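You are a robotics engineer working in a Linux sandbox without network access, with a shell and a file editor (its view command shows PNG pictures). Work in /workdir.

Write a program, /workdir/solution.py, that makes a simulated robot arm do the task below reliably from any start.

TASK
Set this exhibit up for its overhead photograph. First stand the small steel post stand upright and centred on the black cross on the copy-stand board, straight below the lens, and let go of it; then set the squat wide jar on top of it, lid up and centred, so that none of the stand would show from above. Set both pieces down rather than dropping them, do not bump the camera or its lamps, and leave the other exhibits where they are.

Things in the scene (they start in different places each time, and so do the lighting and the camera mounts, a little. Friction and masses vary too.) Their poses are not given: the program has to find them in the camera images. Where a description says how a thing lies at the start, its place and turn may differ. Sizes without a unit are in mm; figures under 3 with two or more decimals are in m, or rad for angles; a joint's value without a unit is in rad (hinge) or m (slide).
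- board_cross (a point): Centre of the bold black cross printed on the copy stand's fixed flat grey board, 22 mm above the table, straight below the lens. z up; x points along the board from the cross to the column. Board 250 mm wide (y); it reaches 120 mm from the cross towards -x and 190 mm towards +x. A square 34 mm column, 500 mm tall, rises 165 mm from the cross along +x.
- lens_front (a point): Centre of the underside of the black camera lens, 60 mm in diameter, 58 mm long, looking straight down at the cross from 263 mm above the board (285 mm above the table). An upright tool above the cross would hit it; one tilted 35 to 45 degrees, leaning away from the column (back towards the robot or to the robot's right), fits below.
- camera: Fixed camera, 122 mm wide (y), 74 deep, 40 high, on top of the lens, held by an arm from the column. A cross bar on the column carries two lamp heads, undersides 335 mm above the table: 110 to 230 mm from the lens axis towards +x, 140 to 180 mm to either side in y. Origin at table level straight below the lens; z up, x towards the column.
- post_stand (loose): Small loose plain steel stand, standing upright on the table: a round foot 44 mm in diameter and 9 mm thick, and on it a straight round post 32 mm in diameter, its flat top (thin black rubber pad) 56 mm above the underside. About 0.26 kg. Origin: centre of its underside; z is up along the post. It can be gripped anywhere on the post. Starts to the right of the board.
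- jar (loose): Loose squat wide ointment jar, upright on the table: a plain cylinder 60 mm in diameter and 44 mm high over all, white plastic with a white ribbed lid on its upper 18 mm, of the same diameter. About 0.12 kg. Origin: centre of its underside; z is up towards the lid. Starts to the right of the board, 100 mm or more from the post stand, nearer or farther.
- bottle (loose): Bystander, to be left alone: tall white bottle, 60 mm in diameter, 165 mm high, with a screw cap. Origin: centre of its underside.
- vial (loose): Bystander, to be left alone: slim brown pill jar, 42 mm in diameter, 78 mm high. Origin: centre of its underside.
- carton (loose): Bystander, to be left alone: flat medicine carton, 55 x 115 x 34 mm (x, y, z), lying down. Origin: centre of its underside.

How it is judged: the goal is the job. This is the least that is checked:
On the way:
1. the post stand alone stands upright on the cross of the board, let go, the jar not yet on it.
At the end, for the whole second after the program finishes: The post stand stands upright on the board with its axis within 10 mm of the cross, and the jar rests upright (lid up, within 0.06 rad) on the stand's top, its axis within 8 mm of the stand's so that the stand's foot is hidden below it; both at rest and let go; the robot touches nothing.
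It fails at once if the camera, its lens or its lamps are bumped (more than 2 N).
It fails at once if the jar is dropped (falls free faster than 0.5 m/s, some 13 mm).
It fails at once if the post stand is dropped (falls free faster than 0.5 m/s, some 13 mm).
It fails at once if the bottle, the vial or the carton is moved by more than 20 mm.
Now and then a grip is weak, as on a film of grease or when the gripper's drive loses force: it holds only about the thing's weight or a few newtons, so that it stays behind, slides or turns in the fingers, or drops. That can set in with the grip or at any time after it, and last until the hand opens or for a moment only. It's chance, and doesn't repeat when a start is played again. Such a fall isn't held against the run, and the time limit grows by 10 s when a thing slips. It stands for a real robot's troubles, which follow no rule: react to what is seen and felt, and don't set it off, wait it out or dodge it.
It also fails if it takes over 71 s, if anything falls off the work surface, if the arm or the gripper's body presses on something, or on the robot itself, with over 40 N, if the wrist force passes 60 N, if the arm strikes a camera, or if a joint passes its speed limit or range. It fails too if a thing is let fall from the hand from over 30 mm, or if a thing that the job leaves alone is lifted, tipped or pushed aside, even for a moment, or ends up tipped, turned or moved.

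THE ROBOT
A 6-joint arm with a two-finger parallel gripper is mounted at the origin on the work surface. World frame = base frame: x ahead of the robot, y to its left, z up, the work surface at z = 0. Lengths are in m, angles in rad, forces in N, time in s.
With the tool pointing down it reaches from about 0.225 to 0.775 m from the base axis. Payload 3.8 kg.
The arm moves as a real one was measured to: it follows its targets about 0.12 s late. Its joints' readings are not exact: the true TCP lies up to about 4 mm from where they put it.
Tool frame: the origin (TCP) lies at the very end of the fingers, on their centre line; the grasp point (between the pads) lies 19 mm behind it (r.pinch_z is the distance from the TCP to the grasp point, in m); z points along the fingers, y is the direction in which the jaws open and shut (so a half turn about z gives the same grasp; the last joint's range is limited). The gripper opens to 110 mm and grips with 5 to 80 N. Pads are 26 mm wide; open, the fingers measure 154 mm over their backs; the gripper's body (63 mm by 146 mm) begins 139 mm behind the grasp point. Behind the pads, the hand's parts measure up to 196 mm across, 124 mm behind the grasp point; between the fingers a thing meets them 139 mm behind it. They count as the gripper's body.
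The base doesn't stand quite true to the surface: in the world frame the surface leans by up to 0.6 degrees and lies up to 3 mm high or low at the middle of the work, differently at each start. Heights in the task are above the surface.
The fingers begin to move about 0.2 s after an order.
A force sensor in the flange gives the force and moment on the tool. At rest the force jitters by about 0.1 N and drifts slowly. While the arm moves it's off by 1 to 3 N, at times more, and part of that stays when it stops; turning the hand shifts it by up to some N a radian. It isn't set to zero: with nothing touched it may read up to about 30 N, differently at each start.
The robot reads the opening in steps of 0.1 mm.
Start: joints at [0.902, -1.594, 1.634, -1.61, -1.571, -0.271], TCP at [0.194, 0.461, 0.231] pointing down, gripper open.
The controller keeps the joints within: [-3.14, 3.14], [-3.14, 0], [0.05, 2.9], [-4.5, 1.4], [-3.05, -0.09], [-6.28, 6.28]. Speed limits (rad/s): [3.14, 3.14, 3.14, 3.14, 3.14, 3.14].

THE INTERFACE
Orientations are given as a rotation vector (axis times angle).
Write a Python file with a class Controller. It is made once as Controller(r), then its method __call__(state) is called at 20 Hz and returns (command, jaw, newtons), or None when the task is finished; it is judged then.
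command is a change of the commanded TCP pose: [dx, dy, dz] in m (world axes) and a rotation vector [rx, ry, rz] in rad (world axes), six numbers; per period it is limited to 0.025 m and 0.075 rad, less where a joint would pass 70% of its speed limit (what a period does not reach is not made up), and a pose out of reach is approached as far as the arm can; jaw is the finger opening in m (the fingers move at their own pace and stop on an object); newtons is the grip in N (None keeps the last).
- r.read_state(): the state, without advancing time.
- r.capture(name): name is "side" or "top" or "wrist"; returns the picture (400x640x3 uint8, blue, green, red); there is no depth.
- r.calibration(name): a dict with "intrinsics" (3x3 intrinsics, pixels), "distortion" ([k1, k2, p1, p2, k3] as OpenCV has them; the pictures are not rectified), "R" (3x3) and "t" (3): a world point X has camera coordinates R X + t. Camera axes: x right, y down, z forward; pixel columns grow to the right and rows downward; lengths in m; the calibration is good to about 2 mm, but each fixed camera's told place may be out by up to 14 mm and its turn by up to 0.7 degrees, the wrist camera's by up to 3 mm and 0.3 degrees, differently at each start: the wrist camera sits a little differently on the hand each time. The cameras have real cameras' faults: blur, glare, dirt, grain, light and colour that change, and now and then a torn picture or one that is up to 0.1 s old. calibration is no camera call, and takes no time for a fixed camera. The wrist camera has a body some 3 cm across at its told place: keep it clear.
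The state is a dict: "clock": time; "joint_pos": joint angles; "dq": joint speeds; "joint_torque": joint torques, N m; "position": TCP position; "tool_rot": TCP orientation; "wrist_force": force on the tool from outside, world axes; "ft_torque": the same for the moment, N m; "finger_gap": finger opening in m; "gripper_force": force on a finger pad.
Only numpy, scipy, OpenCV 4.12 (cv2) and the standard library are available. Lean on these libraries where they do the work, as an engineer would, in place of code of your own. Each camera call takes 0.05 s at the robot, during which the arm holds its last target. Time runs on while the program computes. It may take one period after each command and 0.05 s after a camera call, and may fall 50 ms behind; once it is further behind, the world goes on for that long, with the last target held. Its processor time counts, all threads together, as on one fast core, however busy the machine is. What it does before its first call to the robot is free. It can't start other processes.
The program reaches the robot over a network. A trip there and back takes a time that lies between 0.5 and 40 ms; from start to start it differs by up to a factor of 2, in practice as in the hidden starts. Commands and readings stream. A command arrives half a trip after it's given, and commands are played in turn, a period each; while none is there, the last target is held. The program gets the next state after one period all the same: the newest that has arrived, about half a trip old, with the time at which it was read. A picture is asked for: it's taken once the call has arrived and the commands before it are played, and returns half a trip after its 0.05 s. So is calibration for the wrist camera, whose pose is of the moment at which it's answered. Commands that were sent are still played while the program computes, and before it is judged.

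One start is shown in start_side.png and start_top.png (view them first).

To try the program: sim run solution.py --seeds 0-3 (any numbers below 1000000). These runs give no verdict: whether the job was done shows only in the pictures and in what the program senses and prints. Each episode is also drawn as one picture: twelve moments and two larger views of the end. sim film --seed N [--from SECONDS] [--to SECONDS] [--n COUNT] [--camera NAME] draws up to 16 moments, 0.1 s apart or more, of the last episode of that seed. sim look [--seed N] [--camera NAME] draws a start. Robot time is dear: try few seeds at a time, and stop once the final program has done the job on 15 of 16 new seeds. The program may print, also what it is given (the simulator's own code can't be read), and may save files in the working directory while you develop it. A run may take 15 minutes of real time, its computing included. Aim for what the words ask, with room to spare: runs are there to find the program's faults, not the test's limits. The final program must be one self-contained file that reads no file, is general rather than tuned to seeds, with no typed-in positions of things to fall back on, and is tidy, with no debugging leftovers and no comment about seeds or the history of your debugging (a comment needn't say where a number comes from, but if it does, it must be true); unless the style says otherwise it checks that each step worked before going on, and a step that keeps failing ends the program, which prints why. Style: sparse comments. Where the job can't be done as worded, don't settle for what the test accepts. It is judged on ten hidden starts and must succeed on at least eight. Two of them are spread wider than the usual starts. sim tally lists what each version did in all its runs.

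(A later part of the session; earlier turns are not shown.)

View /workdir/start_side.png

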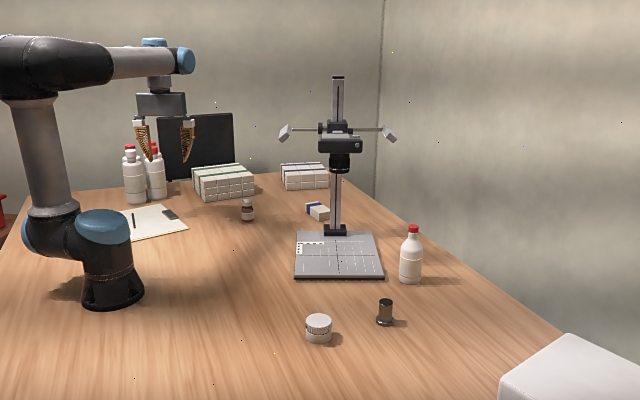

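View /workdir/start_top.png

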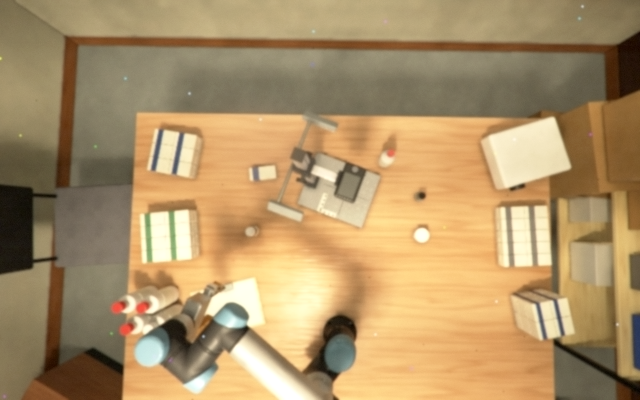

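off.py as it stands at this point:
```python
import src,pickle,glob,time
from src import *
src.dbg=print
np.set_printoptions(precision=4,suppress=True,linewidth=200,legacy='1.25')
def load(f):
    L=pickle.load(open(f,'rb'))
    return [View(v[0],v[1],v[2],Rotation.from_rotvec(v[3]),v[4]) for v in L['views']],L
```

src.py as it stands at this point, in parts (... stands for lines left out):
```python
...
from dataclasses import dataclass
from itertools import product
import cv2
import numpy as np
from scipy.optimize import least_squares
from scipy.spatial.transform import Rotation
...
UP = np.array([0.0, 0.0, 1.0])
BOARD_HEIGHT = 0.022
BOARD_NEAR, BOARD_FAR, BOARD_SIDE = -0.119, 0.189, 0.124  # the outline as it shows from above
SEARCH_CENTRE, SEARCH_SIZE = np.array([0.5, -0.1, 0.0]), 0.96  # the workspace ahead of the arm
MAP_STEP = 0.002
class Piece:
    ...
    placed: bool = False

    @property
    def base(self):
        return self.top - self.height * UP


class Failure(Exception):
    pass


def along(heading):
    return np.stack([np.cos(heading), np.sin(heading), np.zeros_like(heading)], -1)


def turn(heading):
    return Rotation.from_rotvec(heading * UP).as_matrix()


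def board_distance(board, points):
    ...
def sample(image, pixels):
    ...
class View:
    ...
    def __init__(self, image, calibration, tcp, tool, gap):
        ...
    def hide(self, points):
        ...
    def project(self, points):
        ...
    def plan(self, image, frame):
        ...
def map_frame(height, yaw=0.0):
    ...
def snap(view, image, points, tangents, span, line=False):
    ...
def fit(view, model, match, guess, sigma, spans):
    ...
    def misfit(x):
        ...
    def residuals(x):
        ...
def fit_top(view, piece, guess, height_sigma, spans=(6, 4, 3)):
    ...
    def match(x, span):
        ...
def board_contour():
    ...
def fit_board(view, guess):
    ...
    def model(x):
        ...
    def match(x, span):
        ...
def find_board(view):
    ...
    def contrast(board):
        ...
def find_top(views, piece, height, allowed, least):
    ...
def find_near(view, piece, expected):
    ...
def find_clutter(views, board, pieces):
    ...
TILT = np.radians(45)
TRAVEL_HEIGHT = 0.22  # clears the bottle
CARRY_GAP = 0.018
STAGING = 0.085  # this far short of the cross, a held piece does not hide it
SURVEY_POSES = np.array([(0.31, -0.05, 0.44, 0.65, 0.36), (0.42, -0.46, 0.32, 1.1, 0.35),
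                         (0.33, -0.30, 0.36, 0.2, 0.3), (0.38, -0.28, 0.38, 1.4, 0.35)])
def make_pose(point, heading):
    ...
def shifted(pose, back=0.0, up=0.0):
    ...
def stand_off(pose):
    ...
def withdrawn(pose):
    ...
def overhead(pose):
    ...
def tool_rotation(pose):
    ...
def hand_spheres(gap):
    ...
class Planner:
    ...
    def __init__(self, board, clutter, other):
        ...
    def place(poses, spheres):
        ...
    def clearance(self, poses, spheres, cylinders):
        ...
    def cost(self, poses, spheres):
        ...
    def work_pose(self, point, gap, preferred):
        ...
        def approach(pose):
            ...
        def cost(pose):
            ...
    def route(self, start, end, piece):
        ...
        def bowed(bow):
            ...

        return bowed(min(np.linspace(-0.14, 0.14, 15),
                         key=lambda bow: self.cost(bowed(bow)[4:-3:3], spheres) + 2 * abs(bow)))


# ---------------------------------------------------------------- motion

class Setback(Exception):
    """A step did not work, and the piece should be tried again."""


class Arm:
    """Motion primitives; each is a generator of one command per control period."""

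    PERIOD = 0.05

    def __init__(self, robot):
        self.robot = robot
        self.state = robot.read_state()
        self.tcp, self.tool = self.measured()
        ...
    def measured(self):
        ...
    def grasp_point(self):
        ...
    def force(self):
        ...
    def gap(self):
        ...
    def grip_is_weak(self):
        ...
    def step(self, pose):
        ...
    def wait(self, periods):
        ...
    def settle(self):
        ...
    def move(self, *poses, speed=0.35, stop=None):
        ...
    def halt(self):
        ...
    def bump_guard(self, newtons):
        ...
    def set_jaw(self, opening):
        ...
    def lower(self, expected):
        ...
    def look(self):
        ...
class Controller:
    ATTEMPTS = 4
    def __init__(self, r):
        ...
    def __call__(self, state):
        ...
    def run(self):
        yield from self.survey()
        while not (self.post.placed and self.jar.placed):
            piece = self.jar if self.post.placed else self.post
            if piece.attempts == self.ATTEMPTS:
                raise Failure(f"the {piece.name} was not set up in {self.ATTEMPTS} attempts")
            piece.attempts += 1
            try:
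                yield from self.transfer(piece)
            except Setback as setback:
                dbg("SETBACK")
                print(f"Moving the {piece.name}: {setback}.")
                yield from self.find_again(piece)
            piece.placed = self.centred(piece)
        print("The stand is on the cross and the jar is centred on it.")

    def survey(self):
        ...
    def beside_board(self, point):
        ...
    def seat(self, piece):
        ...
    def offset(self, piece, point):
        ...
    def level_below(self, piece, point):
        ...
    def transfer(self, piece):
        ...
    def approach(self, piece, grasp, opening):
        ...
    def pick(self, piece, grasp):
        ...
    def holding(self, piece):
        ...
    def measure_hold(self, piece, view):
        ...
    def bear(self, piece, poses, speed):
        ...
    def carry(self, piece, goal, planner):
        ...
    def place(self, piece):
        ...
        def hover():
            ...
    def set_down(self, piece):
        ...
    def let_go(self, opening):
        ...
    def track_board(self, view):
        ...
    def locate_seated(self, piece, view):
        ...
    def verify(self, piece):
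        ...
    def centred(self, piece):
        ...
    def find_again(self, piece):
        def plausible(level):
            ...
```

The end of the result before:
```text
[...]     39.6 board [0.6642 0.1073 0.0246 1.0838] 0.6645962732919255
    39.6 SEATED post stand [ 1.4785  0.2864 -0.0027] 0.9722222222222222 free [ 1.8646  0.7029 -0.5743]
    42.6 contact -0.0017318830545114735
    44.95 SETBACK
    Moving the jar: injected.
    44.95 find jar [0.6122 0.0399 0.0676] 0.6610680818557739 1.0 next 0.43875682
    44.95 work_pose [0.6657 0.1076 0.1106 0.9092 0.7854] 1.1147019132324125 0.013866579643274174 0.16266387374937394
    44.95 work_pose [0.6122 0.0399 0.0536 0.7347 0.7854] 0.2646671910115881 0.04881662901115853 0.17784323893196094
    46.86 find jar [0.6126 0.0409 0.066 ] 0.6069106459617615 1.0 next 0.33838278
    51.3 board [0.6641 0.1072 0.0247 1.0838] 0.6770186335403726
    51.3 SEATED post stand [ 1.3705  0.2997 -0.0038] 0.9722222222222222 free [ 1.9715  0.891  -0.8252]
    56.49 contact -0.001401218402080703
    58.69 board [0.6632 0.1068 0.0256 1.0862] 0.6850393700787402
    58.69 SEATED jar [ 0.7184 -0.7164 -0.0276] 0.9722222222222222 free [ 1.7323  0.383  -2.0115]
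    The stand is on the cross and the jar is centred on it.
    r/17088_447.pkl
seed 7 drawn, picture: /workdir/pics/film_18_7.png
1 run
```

```bash
cd /workdir; cat > t5.py <<'E'
from off import *
import sys
L=pickle.load(open(sys.argv[1],'rb'))
for s in L['states']:
    if float(sys.argv[2])<s['clock']<float(sys.argv[3]): print(round(s['clock'],2),s['position'],round(s['jaw'],4),round(s['finger_gap'],4),round(s['gripper_force'],1),s['wrist_force'])
E
python3 t5.py r/17028_754.pkl 8.9 10.6; echo; python3 t5.py r/17028_754.pkl 17.3 18.3
```

```text
8.92 [ 0.5949 -0.2343  0.0255] 0.0628 0.0628 0.0 [ 7.0568 -0.7522  1.4458]
8.97 [ 0.595  -0.2343  0.0254] 0.0628 0.0628 0.0 [ 7.4299 -0.947   1.266 ]
9.02 [ 0.595  -0.2342  0.0253] 0.0628 0.0628 0.0 [ 7.34   -0.9419  1.4069]
9.07 [ 0.595  -0.2342  0.0253] 0.0208 0.0628 0.0 [ 7.3313 -0.3881  1.3737]
9.12 [ 0.595  -0.2342  0.0253] 0.0208 0.0628 0.0 [ 7.4379 -0.8906  1.3005]
9.17 [ 0.595  -0.2342  0.0253] 0.0208 0.0628 0.0 [ 7.3145 -0.6843  1.4931]
9.22 [ 0.595  -0.2342  0.0253] 0.0208 0.0628 0.0 [ 6.9565 -0.6259  1.3441]
9.27 [ 0.595  -0.2342  0.0253] 0.0208 0.0581 0.0 [ 7.1649 -0.6661  1.5345]
9.32 [ 0.595  -0.2342  0.0253] 0.0208 0.0428 0.0 [ 7.2442 -0.9256  1.329 ]
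9.37 [ 0.595  -0.2342  0.0253] 0.0208 0.0294 37.1 [ 5.6311 -0.4391  1.7783]
9.42 [ 0.595  -0.2342  0.0253] 0.0208 0.0294 35.0 [ 7.0096 -0.8735  1.658 ]
9.47 [ 0.595  -0.2342  0.0253] 0.0208 0.0294 35.0 [ 7.0519 -0.8436  1.7299]
9.52 [ 0.595  -0.2342  0.0253] 0.0208 0.0294 35.0 [ 7.0453 -0.768   1.3844]
9.8 [ 0.595  -0.2342  0.0253] 0.0254 0.0301 10.8 [ 7.3853 -1.1035  1.3905]
9.85 [ 0.595  -0.2342  0.0254] 0.0254 0.0301 10.8 [ 7.6691 -0.7455  0.9409]
9.9 [ 0.595  -0.2342  0.0254] 0.0254 0.0301 10.8 [ 7.4905 -0.9262  0.8557]
9.95 [ 0.595  -0.2342  0.0254] 0.0254 0.0301 10.8 [ 7.466  -1.1129  1.1277]
10.0 [ 0.595  -0.2342  0.0253] 0.0254 0.0286 35.4 [ 6.5989 -0.8891  1.587 ]
10.05 [ 0.595  -0.2343  0.0253] 0.0254 0.0284 35.0 [ 6.6271 -0.814   1.7426]
10.1 [ 0.595  -0.2342  0.0253] 0.0254 0.0284 35.0 [ 7.2493 -0.6468  1.9037]
10.38 [ 0.595  -0.2342  0.0253] 0.0254 0.0284 35.0 [ 6.7843 -1.0066  1.9587]
10.43 [ 0.595  -0.2343  0.0253] 0.0254 0.0284 35.0 [ 6.5313 -0.832   2.0873]
10.47 [ 0.5951 -0.2343  0.0253] 0.0254 0.0284 35.0 [ 6.204  -0.5914  1.801 ]
10.53 [ 0.5954 -0.2345  0.0253] 0.0254 0.0284 35.0 [6.3624 0.1251 1.9587]
10.57 [ 0.5959 -0.235   0.0253] 0.0254 0.0284 35.0 [6.297  0.2769 1.8069]

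17.35 [ 0.6006 -0.2389  0.0247] 0.0208 0.0628 0.0 [ 8.0599 -0.6141  2.1666]
17.4 [ 0.6006 -0.2389  0.0247] 0.0208 0.0628 0.0 [ 7.4063 -0.6069  1.7147]
17.45 [ 0.6006 -0.2389  0.0247] 0.0208 0.0581 0.0 [ 7.9723 -0.6739  2.0921]
17.5 [ 0.6006 -0.2389  0.0247] 0.0208 0.0428 0.0 [ 7.6961 -0.5325  2.2378]
17.55 [ 0.6006 -0.2389  0.0247] 0.0208 0.029 32.3 [ 6.9604 -0.5856  2.0409]
17.6 [ 0.6006 -0.2389  0.0247] 0.0208 0.0284 35.0 [ 7.9868 -0.4603  2.4507]
17.65 [ 0.6006 -0.2389  0.0247] 0.0208 0.0284 35.0 [ 8.0742 -0.538   2.3006]
17.7 [ 0.6006 -0.2389  0.0247] 0.0208 0.0284 35.0 [ 7.9372 -0.4808  2.1453]
17.98 [ 0.6006 -0.2389  0.0247] 0.0244 0.0284 35.0 [ 7.9819 -0.2645  2.5117]
18.02 [ 0.6006 -0.2389  0.0247] 0.0244 0.0284 35.0 [ 8.5704 -0.7008  1.3138]
18.07 [ 0.6005 -0.2389  0.0248] 0.0244 0.0284 35.0 [ 8.0755 -0.5551 -0.7929]
18.12 [ 0.6004 -0.2388  0.0254] 0.0244 0.0284 35.0 [ 7.8103 -1.016  -1.2649]
18.18 [ 0.6003 -0.2388  0.0268] 0.0244 0.0284 35.0 [ 8.7122 -1.6162 -1.709 ]
18.23 [ 0.6003 -0.2387  0.0294] 0.0244 0.0284 35.0 [ 8.507  -1.3747 -1.4102]
18.27 [ 0.6003 -0.2388  0.0329] 0.0244 0.0284 35.0 [ 7.9411 -0.983  -1.5764]
```

```bash
cd /workdir; python3 - <<'E'
s=open('src.py').read()
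def rep(a,b):
    global s
    assert s.count(a)==1,a
    s=s.replace(a,b)
rep('''        print("The stand is on the cross and the jar is centred on it.")
''','''        post, jar = (1000 * self.offset(piece, piece.top) for piece in (self.post, self.jar))
        print(f"Done: the stand is {post:.1f} mm from the cross, the jar {jar:.1f} mm from the stand's axis.")
''')
rep('''class Failure(Exception):
    pass
''','''class Failure(Exception):
    """The job cannot go on."""


class Setback(Exception):
    """A step did not work, and the piece should be tried again."""
''')
rep('''motion

class Setback(Exception):
    """A step did not work, and the piece should be tried again."""


''','motion\n\n')
open('src.py','w').write(s)
E
grep -v '^ *dbg(' src.py > solution.py; wc -l solution.py; sed -n '/^def find_top/,/^def find_near/p;/^class Controller/,$p' solution.py; sim run solution.py --seeds 100-103
```

```text
781 solution.py
def find_top(views, piece, height, allowed, least):
    """Search for a piece's top face near a height; returns its score and its centre, or None."""
    frame = map_frame(height)
    radius = piece.radius / MAP_STEP
    reach = int(radius) + 3
    dy, dx = np.mgrid[-reach:reach + 1, -reach:reach + 1].astype(np.float32)
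    distance = np.hypot(dx, dy) + 1e-6
    ring = np.exp(-0.5 * ((distance - radius) / 0.6) ** 2)
    ring /= ring.sum()
    disc = np.float32(distance < radius - 2)
    disc /= disc.sum()
    halo = np.float32(abs(distance - radius - 2) < 1)
    halo /= halo.sum()
    votes, seen = 0, 0
    for view in views:
        image = view.plan(piece.polarity * np.log(view.channels[piece.channel]), frame)
        image = cv2.GaussianBlur(image, (0, 0), 0.8)
        valid = cv2.erode(view.plan(view.mask, frame), np.ones((5, 5), np.uint8))
        gy, gx = np.gradient(image)
        slope = np.hypot(gx, gy)
        weight = valid / (slope + 0.03)
        share = cv2.filter2D(valid, -1, ring)
        edge = (cv2.filter2D(gx * weight, -1, ring * dx / distance)
                + cv2.filter2D(gy * weight, -1, ring * dy / distance))
        if piece.polarity < 0:
            doubled, radial = 2 * np.arctan2(gy, gx), 2 * np.arctan2(dy, dx)
            unsigned = sum(cv2.filter2D(slope * weight * f(doubled), -1, ring * f(radial))
                           for f in (np.cos, np.sin))
            edge = np.maximum(edge, unsigned)
        # A round edge, an even inside, and contrast with the surroundings.
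        vote = (edge - 0.5 * cv2.filter2D(slope * weight, -1, disc)
                + 0.2 * share * np.clip(cv2.filter2D(image, -1, halo - disc), 0, 1))
        votes += cv2.dilate(vote, np.ones((5, 5), np.uint8))
        seen += share
    score = cv2.blur(votes / (seen + 0.3), (5, 5))
    while True:
        _, peak, _, pixel = cv2.minMaxLoc(score)
        if peak < least:
            return 0.0, None
        cv2.circle(score, pixel, reach, 0, -1)
        guess = frame @ (*pixel, 1)
        if allowed(guess):
            rim = guess + piece.radius * along(np.arange(0, 2 * np.pi, 0.2))
            view = max(reversed(views), key=lambda v: sample(v.mask, v.project(rim)).sum())
            top, support = fit_top(view, piece, guess, 0.002)
            if support > 0.8:
                return peak, top


def find_near(view, piece, expected):
class Controller:
    ATTEMPTS = 4

    def __init__(self, r):
        self.arm = Arm(r)
        self.post = Piece("post stand", radius=0.0164, foot=0.022, height=0.056,
                          grasp_height=0.040, grip=35.0, channel=2, polarity=1)
        self.jar = Piece("jar", radius=0.029, foot=0.030, height=0.044,
                         grasp_height=0.030, grip=30.0, channel=0, polarity=-1)
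        self.board = self.clutter = None
        self.hold = None  # top of the held piece, relative to the grasp point and the heading
        self.job = self.run()

    def __call__(self, state):
        self.arm.state = state
        try:
            return next(self.job, None)
        except Failure as failure:
            print(f"Stopped: {failure}.")
            return None

    def run(self):
        yield from self.survey()
        while not (self.post.placed and self.jar.placed):
            piece = self.jar if self.post.placed else self.post
            if piece.attempts == self.ATTEMPTS:
                raise Failure(f"the {piece.name} was not set up in {self.ATTEMPTS} attempts")
            piece.attempts += 1
            try:
                yield from self.transfer(piece)
            except Setback as setback:
                print(f"Moving the {piece.name}: {setback}.")
                yield from self.find_again(piece)
            piece.placed = self.centred(piece)
        post, jar = (1000 * self.offset(piece, piece.top) for piece in (self.post, self.jar))
        print(f"Done: the stand is {post:.1f} mm from the cross, the jar {jar:.1f} mm from the stand's axis.")

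    def survey(self):
        arm, views = self.arm, []
        # Draw in and rise before swinging past the lamps.
        inward = arm.pose.copy()
        inward[:2] *= 0.33 / np.linalg.norm(inward[:2])
        inward[2] = SURVEY_POSES[0, 2]
        midway = (inward + SURVEY_POSES[0]) / 2
        midway[:2] *= 0.34 / np.linalg.norm(midway[:2])
        for pose in SURVEY_POSES:
            yield from arm.move(*([] if views else [inward, midway]), pose)
            views.append(arm.look())
            if self.board is None:
                board, support = find_board(views[-1])
                self.board = board if support > 0.65 else None
            if self.board is None or len(views) < 2:
                continue
            for piece in (self.post, self.jar):
                _, piece.top = find_top(views, piece, self.board[2] - BOARD_HEIGHT + piece.height,
                                        self.beside_board, 0.52 if len(views) < len(SURVEY_POSES) else 0.42)
            if self.post.top is not None and self.jar.top is not None:
                self.clutter = find_clutter(views, self.board, (self.post, self.jar))
                return
        missing = "board" if self.board is None else "post stand" if self.post.top is None else "jar"
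        raise Failure(f"the {missing} was not found")

    def beside_board(self, point):
        return board_distance(self.board, point) > 0.01 and point[1] < self.board[1]

    def seat(self, piece):
        return self.board[:3] if piece is self.post else self.post.top

    def offset(self, piece, point):
        return np.linalg.norm((point - self.seat(piece))[:2])

    def level_below(self, piece, point):
        if self.offset(piece, point) < self.post.radius:
            return self.seat(piece)[2]
        return self.board[2] - BOARD_HEIGHT * (board_distance(self.board, point) > 0)

    def transfer(self, piece):
        planner = Planner(self.board, self.clutter, self.jar if piece is self.post else self.post)
        opening, rise = 2 * piece.radius + 0.03, piece.grasp_height * UP
        goal = planner.work_pose(self.seat(piece) + rise, opening, self.board[3] - 0.17)
        grasp = planner.work_pose(piece.base + rise, opening, goal[3] - 0.17)
        grasp = yield from self.approach(piece, grasp, opening)
        try:
            yield from self.pick(piece, grasp)
            if self.offset(piece, piece.top) > self.post.radius:
                yield from self.carry(piece, goal, planner)
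            yield from self.place(piece)
        except Setback:
            if self.holding(piece):
                yield from self.set_down(piece)
            yield from self.let_go(opening)
            raise
        yield from self.let_go(opening)
        self.verify(piece)

    def approach(self, piece, grasp, opening):
        """Take a close look at a piece; returns the corrected grasp."""
        self.arm.jaw, self.arm.grip = opening, piece.grip
        yield from self.arm.move(withdrawn(self.arm.pose), overhead(grasp), stand_off(grasp))
        view = self.arm.look()
        top = find_near(view, piece, piece.top)
        if top is None:
            raise Setback("it is not where it was seen")
        piece.top, _ = fit_top(view, piece, top, 0.004)
        return make_pose(piece.base + piece.grasp_height * UP, grasp[3])

    def pick(self, piece, grasp):
        arm = self.arm
        if not (yield from arm.move(grasp, speed=0.08, stop=arm.bump_guard(8))):
            if np.linalg.norm((arm.pose - grasp)[:3]) > 0.01:
                raise Setback("the fingers met something on the way in")
            yield from arm.move(shifted(grasp, up=arm.pose[2] - grasp[2] + 0.004))
        yield from arm.set_jaw(2 * piece.radius - 0.012)
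        if not self.holding(piece):
            raise Setback("the fingers did not close on it")
        # With little travel left, the fingers cannot flick a piece that slips out of them.
        arm.jaw = arm.gap - 0.004
        self.hold = (piece.height - piece.grasp_height) * UP
        if self.measure_hold(piece, arm.look()) > 0.01:
            raise Setback("it sits badly in the fingers")

    def holding(self, piece):
        return self.arm.jaw + 0.0015 < self.arm.gap < 2 * piece.radius + 0.008

    def measure_hold(self, piece, view):
        """Update where the held piece is; returns how far it has moved in the hand."""
        point, axes = self.arm.pose[:3], turn(self.arm.pose[3])
        expected = point + axes @ self.hold
        fits = (fit_top(view, piece, expected - sag * UP, 0.01, (10, 5, 3)) for sag in (0, 0.01, 0.02))
        top = next((top for top, support in fits if support > 0.6), None)
        if top is None:
            piece.top = expected
            return np.inf
        piece.top, self.hold = top, (top - point) @ axes
        return np.linalg.norm(top - expected)

    def bear(self, piece, poses, speed):
        """Move with a piece in the hand and check that it has not slipped; returns the view."""
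        arm = self.arm
        bumped = arm.bump_guard(12)
        # A weak grip ends a lift at once; a level move goes on to its end, where the ground is flat.
        lifting = np.allclose(poses[-1][:2], arm.pose[:2])
        arrived = yield from arm.move(*poses, speed=speed, stop=lambda: (
            bumped() or not self.holding(piece) or (lifting and arm.grip_is_weak)))
        if not self.holding(piece):
            raise Setback("it slipped out of the fingers")
        view = arm.look()
        if self.measure_hold(piece, view) > 0.005:
            raise Setback("it slid in the fingers")
        if arm.grip_is_weak:
            raise Setback("the grip lost force")
        if not arrived:
            raise Setback("a knock or a falter in the grip cut the move short")
        return view

    def carry(self, piece, goal, planner):
        """Bring a piece over the board's edge to just short of its seat, and measure the seat."""
        arm = self.arm
        level = self.board[2] + CARRY_GAP + piece.grasp_height
        yield from self.bear(piece, [shifted(arm.pose, up=level - arm.pose[2])], 0.1)
        route = planner.route(arm.pose, shifted(goal, STAGING, level - goal[2]), piece)
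        edge = np.argmax(board_distance(self.board, route[:, :3]) < piece.foot + 0.025)
        if edge > 8:
            yield from self.bear(piece, route[:edge], 0.2)
            route = route[edge:]
        view = yield from self.bear(piece, route, 0.2)
        self.track_board(view)
        if piece is self.jar:
            if not self.locate_seated(self.post, view):
                raise Setback("the stand is not to be seen on the cross")
            if self.offset(self.post, self.post.top) > 0.008:
                self.post.placed = False
                raise Setback("the stand has been pushed off the cross")

    def place(self, piece):
        arm = self.arm

        def hover():
            point = self.seat(piece) + (CARRY_GAP + piece.height) * UP - turn(arm.pose[3]) @ self.hold
            return make_pose(point, arm.pose[3])

        climb = hover()[2] - arm.pose[2]
        if climb > 0.008:
            yield from self.bear(piece, [shifted(arm.pose, up=climb)], 0.15)
        yield from self.bear(piece, [hover()], 0.15)
        yield from self.set_down(piece)

    def set_down(self, piece):
        arm = self.arm
        for _ in range(3):
            base = arm.pose[:3] + turn(arm.pose[3]) @ self.hold - piece.height * UP
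            if (yield from arm.lower(max(base[2] - self.level_below(piece, base), 0))):
                return
            # In a weak grip the piece gives way instead of pushing back.
            if not self.holding(piece) or self.measure_hold(piece, arm.look()) > 0.003:
                return
        raise Failure(f"nothing was felt under the {piece.name}")

    def let_go(self, opening):
        arm = self.arm
        # Easing the grip off first lets the piece settle between the pads.
        for jaw in arm.gap + np.linspace(0.001, 0.008, 6):
            arm.jaw = min(jaw, opening)
            yield from arm.wait(1)
        yield from arm.set_jaw(opening)
        if arm.gap < opening - 0.01:
            raise Failure("the fingers do not open")
        yield from arm.move(stand_off(arm.pose), speed=0.15)

    def track_board(self, view):
        board, support = fit_board(view, self.board)
        if support > 0.45:
            if self.post.placed:
                self.post.top = self.post.top + (board - self.board)[:3]
            self.board = board

    def locate_seated(self, piece, view):
        expected = self.seat(piece) + piece.height * UP
        top, support = fit_top(view, piece, expected, 0.0001, (12, 6, 3))
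        if support < 0.7:
            top = find_near(view, piece, expected)
        if top is not None:
            piece.top = top
        return top is not None

    def verify(self, piece):
        view = self.arm.look()
        self.track_board(view)
        if not self.locate_seated(piece, view):
            raise Setback("it does not stand where it was set down")

    def centred(self, piece):
        return self.offset(piece, piece.top) < (0.0045 if piece.attempts == 1 else 0.0055)

    def find_again(self, piece):
        def plausible(level):
            return lambda p: self.level_below(piece, p) == level and np.linalg.norm(p - last) < 0.3

        last = self.arm.pose[:3]
        levels = {self.board[2] - BOARD_HEIGHT, self.board[2], self.seat(piece)[2]}
        for pose in (None, withdrawn(self.arm.pose), *SURVEY_POSES[[1, 0, 2]]):
            if pose is not None:
                yield from self.arm.move(pose)
            view = self.arm.look()
            _, top = max((find_top([view], piece, level + piece.height, plausible(level), 0.38)
                          for level in levels), key=lambda result: result[0])
            if top is not None:
                piece.top = top
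                return
        raise Failure(f"the {piece.name} is nowhere to be seen standing upright")
seed 100: ran (49.83 s, 0.99 s of it while the program computed)
  peaks (forces smoothed over 0.04 s; joint_speed as a share of its limit): {'wrist_N': 9.91, 'joint_speed': 0.57}
  printed:
    Moving the post stand: it slid in the fingers.
    Done: the stand is 1.8 mm from the cross, the jar 1.7 mm from the stand's axis.
seed 101: ran (39.18 s, 0.82 s of it while the program computed)
  peaks (forces smoothed over 0.04 s; joint_speed as a share of its limit): {'wrist_N': 8.24, 'joint_speed': 0.57}
  printed:
    Done: the stand is 1.0 mm from the cross, the jar 1.3 mm from the stand's axis.
seed 102: ran (37.86 s, 0.82 s of it while the program computed)
  peaks (forces smoothed over 0.04 s; joint_speed as a share of its limit): {'wrist_N': 12.04, 'joint_speed': 0.57}
  printed:
    Done: the stand is 2.0 mm from the cross, the jar 1.8 mm from the stand's axis.
seed 103: ran (37.51 s, 0.79 s of it while the program computed)
  peaks (forces smoothed over 0.04 s; joint_speed as a share of its limit): {'wrist_N': 13.08, 'joint_speed': 0.57}
  printed:
    Done: the stand is 1.3 mm from the cross, the jar 1.7 mm from the stand's axis.
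seed 100 drawn, picture: /workdir/pics/film_22_100.png
seed 101 drawn, picture: /workdir/pics/film_22_101.png
seed 102 drawn, picture: /workdir/pics/film_22_102.png
seed 103 drawn, picture: /workdir/pics/film_22_103.png
4 run
```

```bash
cd /workdir; sim run solution.py --seeds 104-109 | grep -v drawn
```

```text
seed 104: ran (37.28 s, 0.78 s of it while the program computed)
  peaks (forces smoothed over 0.04 s; joint_speed as a share of its limit): {'wrist_N': 11.79, 'joint_speed': 0.57}
  printed:
    Done: the stand is 1.7 mm from the cross, the jar 1.9 mm from the stand's axis.
seed 105: ran (45.49 s, 1.12 s of it while the program computed)
  peaks (forces smoothed over 0.04 s; joint_speed as a share of its limit): {'wrist_N': 13.27, 'joint_speed': 0.57}
  printed:
    Moving the jar: a knock or a falter in the grip cut the move short.
    Done: the stand is 1.1 mm from the cross, the jar 1.0 mm from the stand's axis.
seed 106: ran (44.8 s, 1.02 s of it while the program computed)
  peaks (forces smoothed over 0.04 s; joint_speed as a share of its limit): {'wrist_N': 11.1, 'joint_speed': 0.57}
  printed:
    Moving the post stand: a knock or a falter in the grip cut the move short.
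    Done: the stand is 1.1 mm from the cross, the jar 1.8 mm from the stand's axis.
seed 107: ran (37.33 s, 0.78 s of it while the program computed)
  peaks (forces smoothed over 0.04 s; joint_speed as a share of its limit): {'wrist_N': 11.51, 'joint_speed': 0.57}
  printed:
    Done: the stand is 0.9 mm from the cross, the jar 0.9 mm from the stand's axis.
seed 108: ran (38.27 s, 0.79 s of it while the program computed)
  peaks (forces smoothed over 0.04 s; joint_speed as a share of its limit): {'wrist_N': 8.62, 'joint_speed': 0.57}
  printed:
    Done: the stand is 0.9 mm from the cross, the jar 1.6 mm from the stand's axis.
seed 109: ran (37.8 s, 0.83 s of it while the program computed)
  peaks (forces smoothed over 0.04 s; joint_speed as a share of its limit): {'wrist_N': 10.14, 'joint_speed': 0.57}
  printed:
    Done: the stand is 1.6 mm from the cross, the jar 1.7 mm from the stand's axis.
6 run
```

```bash
cd /workdir; cat src.py hooks.py > dev.py; sim run dev.py --seeds 105-106 | grep "seed\|Moving\|Done\|pkl\|peaks"; cat > t6.py <<'E'
from off import *
for f in sorted(glob.glob('r/1????_*')):
    S=pickle.load(open(f,'rb'))['states']
    print(f,[(round(s['clock'],2),round(s['gripper_force'])) for a,s in zip(S,S[1:]) if a['gripper_force']>22>s['gripper_force'] and s['jaw']<s['finger_gap']-.002])
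    F=np.array([s['wrist_force'] for s in S]); 
    d=[(round(np.linalg.norm(F[i]-F[i-15]),1),round(S[i]['clock'],1)) for i in range(15,len(S)) if S[i-15]['gripper_force']>20 and np.abs(S[i]['dq']).max()>.08]; print('  max force change in carry',max(d))
E
python3 t6.py
```

```text
seed 105: ran (47.36 s, 1.04 s of it while the program computed)
  peaks (forces smoothed over 0.04 s; joint_speed as a share of its limit): {'wrist_N': 16.98, 'joint_speed': 0.57}
    Moving the post stand: a knock or a falter in the grip cut the move short.
    Done: the stand is 1.2 mm from the cross, the jar 0.9 mm from the stand's axis.
    r/17580_679.pkl
seed 106: ran (37.4 s, 0.89 s of it while the program computed)
  peaks (forces smoothed over 0.04 s; joint_speed as a share of its limit): {'wrist_N': 9.12, 'joint_speed': 0.57}
    Done: the stand is 1.8 mm from the cross, the jar 1.7 mm from the stand's axis.
    r/17552_160.pkl
seed 105 drawn, picture: /workdir/pics/film_30_105.png
seed 106 drawn, picture: /workdir/pics/film_30_106.png
r/16559_817.pkl []
  max force change in carry (3.8, 26.6)
r/16562_43.pkl []
  max force change in carry (4.0, 10.2)
r/16572_1242.pkl [(9.88, 11)]
  max force change in carry (5.9, 10.4)
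r/16574_552.pkl [(27.98, 9)]
  max force change in carry (6.2, 10.5)
r/17028_754.pkl [(9.8, 11)]
  max force change in carry (4.2, 20.3)
r/17088_447.pkl []
  max force change in carry (4.0, 12.0)
r/17552_160.pkl []
  max force change in carry (3.5, 10.3)
r/17580_679.pkl [(9.64, 13), (10.19, 8)]
  max force change in carry (3.4, 21.1)
```

```bash
cd /workdir; python3 t5.py r/17580_679.pkl 9.0 12; echo;  python3 t5.py r/16574_552.pkl 27.8 28.6
```

```text
9.03 [ 0.6686 -0.2807  0.0306] 0.0208 0.0628 0.0 [ 3.596  -1.7821 11.4029]
9.08 [ 0.6686 -0.2807  0.0306] 0.0208 0.0628 0.0 [ 3.5719 -2.1252 11.4868]
9.13 [ 0.6686 -0.2807  0.0306] 0.0208 0.0581 0.0 [ 3.7756 -1.8005 11.4248]
9.18 [ 0.6686 -0.2807  0.0306] 0.0208 0.0428 0.0 [ 3.5299 -1.8314 11.5533]
9.23 [ 0.6687 -0.2807  0.0306] 0.0208 0.0294 37.1 [ 1.9569 -1.9755 11.489 ]
9.28 [ 0.6686 -0.2807  0.0306] 0.0208 0.0294 35.0 [ 3.8119 -2.1661 11.7109]
9.33 [ 0.6686 -0.2807  0.0306] 0.0208 0.0294 35.0 [ 4.0204 -2.1395 11.5392]
9.38 [ 0.6686 -0.2807  0.0306] 0.0208 0.0294 35.0 [ 4.6529 -2.3258 11.7555]
9.64 [ 0.6686 -0.2807  0.0306] 0.0254 0.0298 13.1 [ 4.5697 -2.0383 11.6934]
9.69 [ 0.6686 -0.2807  0.0306] 0.0254 0.0298 13.1 [ 4.2262 -2.1869 11.2651]
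9.74 [ 0.6686 -0.2807  0.0306] 0.0254 0.0298 13.1 [ 4.1593 -1.7976 10.8018]
9.79 [ 0.6686 -0.2807  0.0306] 0.0254 0.0298 13.1 [ 4.4293 -1.9668 11.2194]
9.84 [ 0.6686 -0.2807  0.0306] 0.0254 0.0284 35.2 [ 3.9207 -2.1197 11.8969]
9.89 [ 0.6686 -0.2807  0.0306] 0.0254 0.0284 35.0 [ 3.7564 -2.1284 11.6619]
9.94 [ 0.6686 -0.2807  0.0306] 0.0254 0.0284 35.0 [ 4.0317 -2.0077 11.8808]
10.19 [ 0.6687 -0.2807  0.0306] 0.0254 0.0305 8.0 [ 4.0746 -2.204  11.557 ]
10.24 [ 0.6687 -0.2807  0.0305] 0.0254 0.0305 8.0 [ 4.2801 -2.168  11.8412]
10.29 [ 0.6687 -0.2808  0.0304] 0.0254 0.0305 8.0 [ 4.4647 -2.5045 12.9767]
10.34 [ 0.6687 -0.2808  0.0301] 0.0254 0.0305 8.0 [ 4.3511 -1.8091 12.6728]
10.39 [ 0.6687 -0.2808  0.0297] 0.0254 0.0305 8.0 [ 4.3362 -1.9969 12.6324]
10.44 [ 0.6687 -0.2808  0.0294] 0.0254 0.0305 8.0 [ 4.8489 -2.185  12.7545]
10.49 [ 0.6687 -0.2808  0.029 ] 0.0254 0.0305 8.0 [ 4.2742 -2.5682 12.6974]
10.54 [ 0.6687 -0.2808  0.0286] 0.0254 0.0305 8.0 [ 4.6806 -2.5887 12.9796]
10.59 [ 0.6687 -0.2808  0.0282] 0.0254 0.0305 8.0 [ 3.6649 -2.4746 12.9115]
10.64 [ 0.6687 -0.2808  0.0278] 0.0254 0.0305 8.0 [ 4.2458 -2.568  11.9927]
10.69 [ 0.6687 -0.2808  0.0273] 0.0254 0.0305 8.0 [ 4.0507 -2.0358 12.2096]
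10.74 [ 0.6687 -0.2808  0.0269] 0.0254 0.0305 8.0 [ 4.0437 -2.1622 12.5922]
10.79 [ 0.6687 -0.2808  0.0265] 0.0254 0.0305 8.0 [ 4.7671 -2.4192 12.3119]
10.84 [ 0.6687 -0.2808  0.0261] 0.0254 0.0305 8.0 [ 4.6005 -2.3724 12.0696]
10.89 [ 0.6687 -0.2808  0.0257] 0.0254 0.0305 8.0 [ 4.2476 -1.8101 12.1146]
10.94 [ 0.6687 -0.2808  0.0253] 0.0254 0.0305 8.0 [ 4.1565 -2.3603 12.4269]
10.99 [ 0.6687 -0.2808  0.0249] 0.0254 0.0305 8.0 [ 4.2286 -1.5543 12.6827]
11.04 [ 0.6687 -0.2808  0.0245] 0.0254 0.0305 8.0 [ 4.6465 -2.1785 12.5408]
11.09 [ 0.6687 -0.2808  0.0242] 0.0254 0.0305 8.0 [ 4.109  -1.9923 13.1083]
11.14 [ 0.6687 -0.2808  0.0238] 0.0254 0.0305 8.0 [ 4.6693 -2.3189 12.1969]
11.19 [ 0.6687 -0.2808  0.0234] 0.0254 0.0305 8.0 [ 4.8358 -2.208  12.9054]
11.24 [ 0.6687 -0.2808  0.023 ] 0.0254 0.0305 8.0 [ 4.7947 -2.3423 12.5869]
11.29 [ 0.6687 -0.2808  0.0226] 0.0254 0.0305 8.0 [ 4.6651 -2.5876 12.2334]
11.34 [ 0.6687 -0.2808  0.0221] 0.0254 0.0305 8.0 [ 4.8962 -2.451  12.4248]
11.39 [ 0.6687 -0.2808  0.0218] 0.0254 0.0305 8.0 [ 4.4831 -2.0695 13.364 ]
11.44 [ 0.6688 -0.2808  0.0214] 0.0254 0.0305 8.1 [ 4.3068 -2.547  13.6257]
11.49 [ 0.6688 -0.2808  0.021 ] 0.0254 0.0305 8.1 [ 4.1866 -2.0171 13.4782]
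11.54 [ 0.6688 -0.2808  0.0206] 0.0254 0.0305 8.1 [ 4.3476 -2.4608 13.8974]
11.59 [ 0.6688 -0.2808  0.0203] 0.0254 0.0306 8.1 [ 4.6319 -1.8869 14.8355]
11.64 [ 0.6688 -0.2808  0.0199] 0.0254 0.0306 8.2 [ 4.0612 -2.6202 15.2672]
11.69 [ 0.6688 -0.2808  0.0196] 0.0254 0.0306 8.2 [ 4.0976 -1.9258 15.4188]
11.74 [ 0.6689 -0.2808  0.0192] 0.0254 0.0306 8.2 [ 3.6823 -1.7849 15.9236]
11.79 [ 0.6689 -0.2808  0.0189] 0.0254 0.0307 8.3 [ 3.4574 -1.3499 16.3758]
11.84 [ 0.6689 -0.2808  0.0185] 0.0254 0.0307 8.3 [ 3.1498 -1.0191 16.3643]
11.89 [ 0.669  -0.2808  0.0182] 0.0254 0.0307 8.4 [ 2.5839 -0.7411 17.2972]
11.94 [ 0.669  -0.2808  0.0181] 0.0254 0.0284 36.5 [ 2.2802 -0.2213 20.3657]
11.99 [ 0.6691 -0.2808  0.0181] 0.0254 0.0284 36.5 [ 1.7401 -0.2671 21.0537]

27.82 [ 0.4241 -0.3236  0.0553] 0.0 0.0571 30.0 [ 6.1562 29.4422 15.2851]
27.88 [ 0.4291 -0.3152  0.0553] 0.0 0.0571 30.0 [ 6.3872 29.0372 15.9623]
27.93 [ 0.4343 -0.3068  0.0553] 0.0 0.0571 30.0 [ 7.1517 29.9169 14.0165]
27.98 [ 0.4395 -0.2982  0.0553] 0.0 0.0586 8.9 [ 6.5985 29.5084 15.1158]
28.02 [ 0.4447 -0.2897  0.0553] 0.0 0.0571 32.4 [ 4.7254 26.8411 13.4691]
28.07 [ 0.4499 -0.2811  0.0553] 0.0 0.057 30.0 [ 6.8633 28.8651 15.4232]
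28.12 [ 0.4551 -0.2726  0.0553] 0.0 0.057 30.0 [ 6.8804 29.3197 15.5277]
28.18 [ 0.4603 -0.264   0.0553] 0.0 0.057 30.0 [ 6.2182 28.839  16.1328]
28.23 [ 0.4655 -0.2555  0.0553] 0.0 0.057 30.0 [ 6.4738 28.6416 16.0908]
28.27 [ 0.4707 -0.2469  0.0553] 0.0 0.057 30.0 [ 6.3168 29.5502 15.811 ]
28.32 [ 0.4759 -0.2384  0.0553] 0.0 0.057 30.0 [ 6.3521 28.7041 15.2208]
28.38 [ 0.4811 -0.2298  0.0553] 0.0 0.057 30.0 [ 7.0976 29.9145 14.4254]
28.43 [ 0.4863 -0.2213  0.0553] 0.0 0.057 30.0 [ 6.1464 29.1803 14.7568]
28.48 [ 0.4915 -0.2127  0.0553] 0.0 0.057 30.0 [ 7.0191 29.1271 14.9476]
28.52 [ 0.4967 -0.2042  0.0553] 0.0 0.057 30.0 [ 6.8035 29.7036 15.1765]
28.57 [ 0.5019 -0.1956  0.0553] 0.0 0.057 30.0 [ 6.4844 29.3674 15.0347]
```

```bash
cd /workdir; sim run solution.py --seeds 110-115 | grep -v drawn; sim tally; python3 - <<'E'
import cv2,glob,numpy as np
F=[min(glob.glob(f'pics/film_*_{s}.png'),key=lambda f:int(f.split('_')[1])) for s in range(100,116)]
T=[]
for f in F:
    im=cv2.imread(f)[675:]
    T.append(cv2.resize(np.hstack([im[60:400,200:450],im[60:400,760:1100]]),None,fx=.85,fy=.85,interpolation=cv2.INTER_AREA))
cv2.imwrite('m.png',np.vstack([np.hstack(T[i:i+4]) for i in range(0,16,4)]))
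E
```

View /workdir/m.png

```text
seed 110: ran (36.27 s, 0.76 s of it while the program computed)
  peaks (forces smoothed over 0.04 s; joint_speed as a share of its limit): {'wrist_N': 10.66, 'joint_speed': 0.57}
  printed:
    Done: the stand is 3.5 mm from the cross, the jar 1.8 mm from the stand's axis.
seed 111: ran (37.94 s, 0.75 s of it while the program computed)
  peaks (forces smoothed over 0.04 s; joint_speed as a share of its limit): {'wrist_N': 8.14, 'joint_speed': 0.57}
  printed:
    Done: the stand is 1.2 mm from the cross, the jar 1.9 mm from the stand's axis.
seed 112: ran (36.68 s, 0.75 s of it while the program computed)
  peaks (forces smoothed over 0.04 s; joint_speed as a share of its limit): {'wrist_N': 11.17, 'joint_speed': 0.57}
  printed:
    Done: the stand is 0.8 mm from the cross, the jar 1.3 mm from the stand's axis.
seed 113: ran (39.15 s, 0.79 s of it while the program computed)
  peaks (forces smoothed over 0.04 s; joint_speed as a share of its limit): {'wrist_N': 8.41, 'joint_speed': 0.57}
  printed:
    Done: the stand is 1.8 mm from the cross, the jar 1.3 mm from the stand's axis.
seed 114: ran (37.23 s, 0.82 s of it while the program computed)
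  peaks (forces smoothed over 0.04 s; joint_speed as a share of its limit): {'wrist_N': 9.85, 'joint_speed': 0.57}
  printed:
    Done: the stand is 1.1 mm from the cross, the jar 1.0 mm from the stand's axis.
seed 115: ran (37.23 s, 0.78 s of it while the program computed)
  peaks (forces smoothed over 0.04 s; joint_speed as a share of its limit): {'wrist_N': 10.26, 'joint_speed': 0.57}
  printed:
    Done: the stand is 1.1 mm from the cross, the jar 1.6 mm from the stand's axis.
6 run
version 1, probe.py: 2 runs, on seeds 0-1; peak wrist force 0 N, highest fall 0 mm, largest shift of a thing to be left alone 0 mm
version 2, probe.py: 6 runs, on seeds 0,4-5,8-9,11; peak wrist force 1 N, highest fall 0 mm, largest shift of a thing to be left alone 0 mm
version 3, dev.py: 1 runs, on seeds 0; peak wrist force 8 N, highest fall 0 mm, largest shift of a thing to be left alone 0 mm
version 4, dev.py: 3 runs, on seeds 1-3; peak wrist force 10 N, highest fall 0 mm, largest shift of a thing to be left alone 0 mm
version 5, dev.py: 4 runs, on seeds 8-11; peak wrist force 12 N, highest fall 0 mm, largest shift of a thing to be left alone 0 mm
version 6, devA.py: 1 runs, on seeds 3; peak wrist force 12 N, highest fall 0 mm, largest shift of a thing to be left alone 0 mm
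version 7, devB.py: 1 runs, on seeds 7; peak wrist force 10 N, highest fall 0 mm, largest shift of a thing to be left alone 0 mm
version 8, solution.py as it stands: 16 runs, on seeds 100-115; peak wrist force 13 N, highest fall 0 mm, largest shift of a thing to be left alone 0 mm
version 9, dev.py: 2 runs, on seeds 105-106; peak wrist force 17 N, highest fall 0 mm, largest shift of a thing to be left alone 0 mm
```

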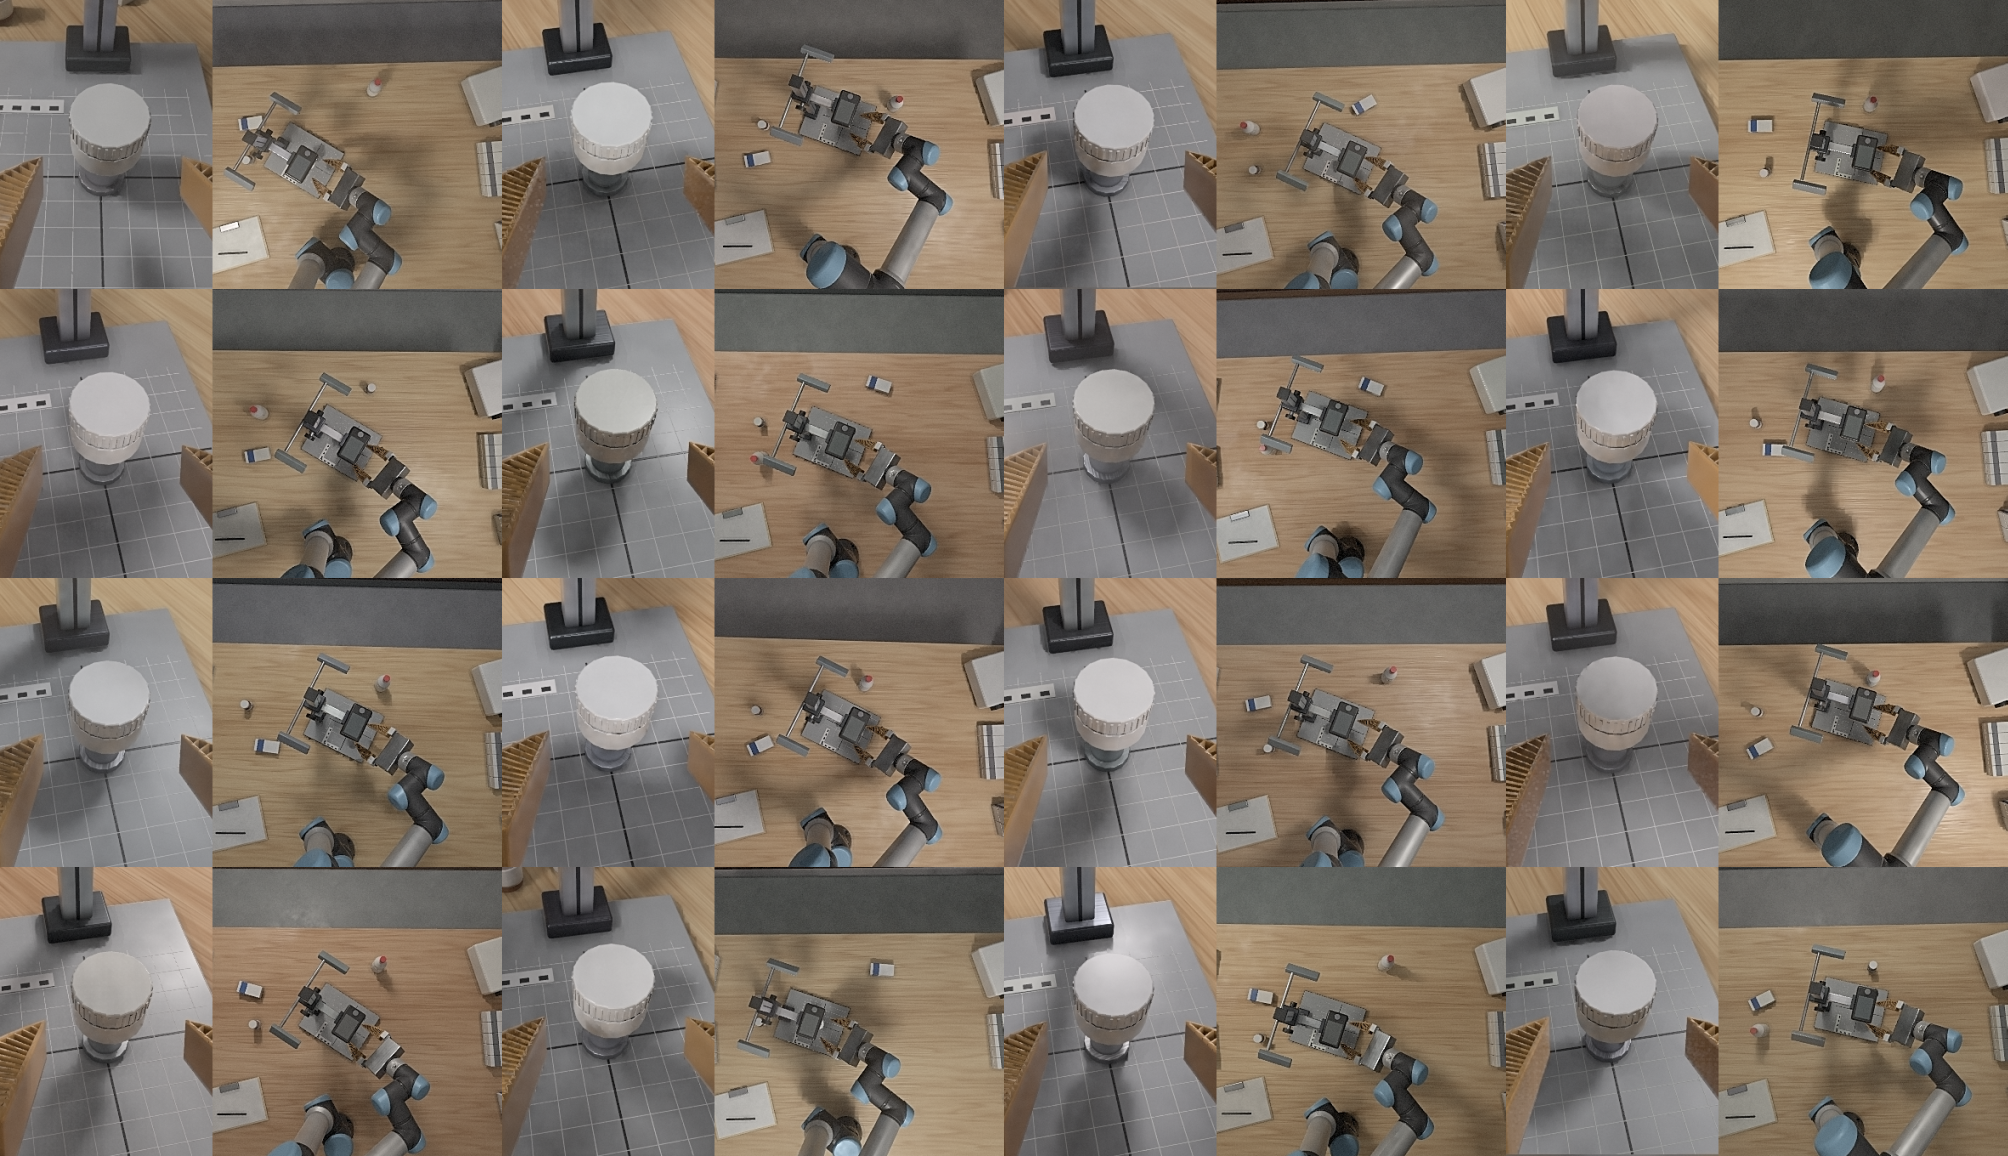

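```bash
cd /workdir; grep -n "dbg\|pickle\|open(\|seed" solution.py; grep -n "^import\|^from" solution.py; rm -rf d r __pycache__ dev*.py inj*.py t[1-6].py off.py show.py hooks.py probe.py src.py m*.png o.txt; ls
```

```text
2:from dataclasses import dataclass
3:from itertools import product
5:import cv2
6:import numpy as np
7:from scipy.optimize import least_squares
8:from scipy.spatial.transform import Rotation
pics
solution.py
start_side.png
start_top.png
```

```bash
cd /workdir; grep -c "product" solution.py; sed -i '/^from itertools import product$/d' solution.py; grep -c "product" solution.py; python3 -B -c "import solution; print(solution.Controller)"
```

```text
1
0
<class 'solution.Controller'>
```

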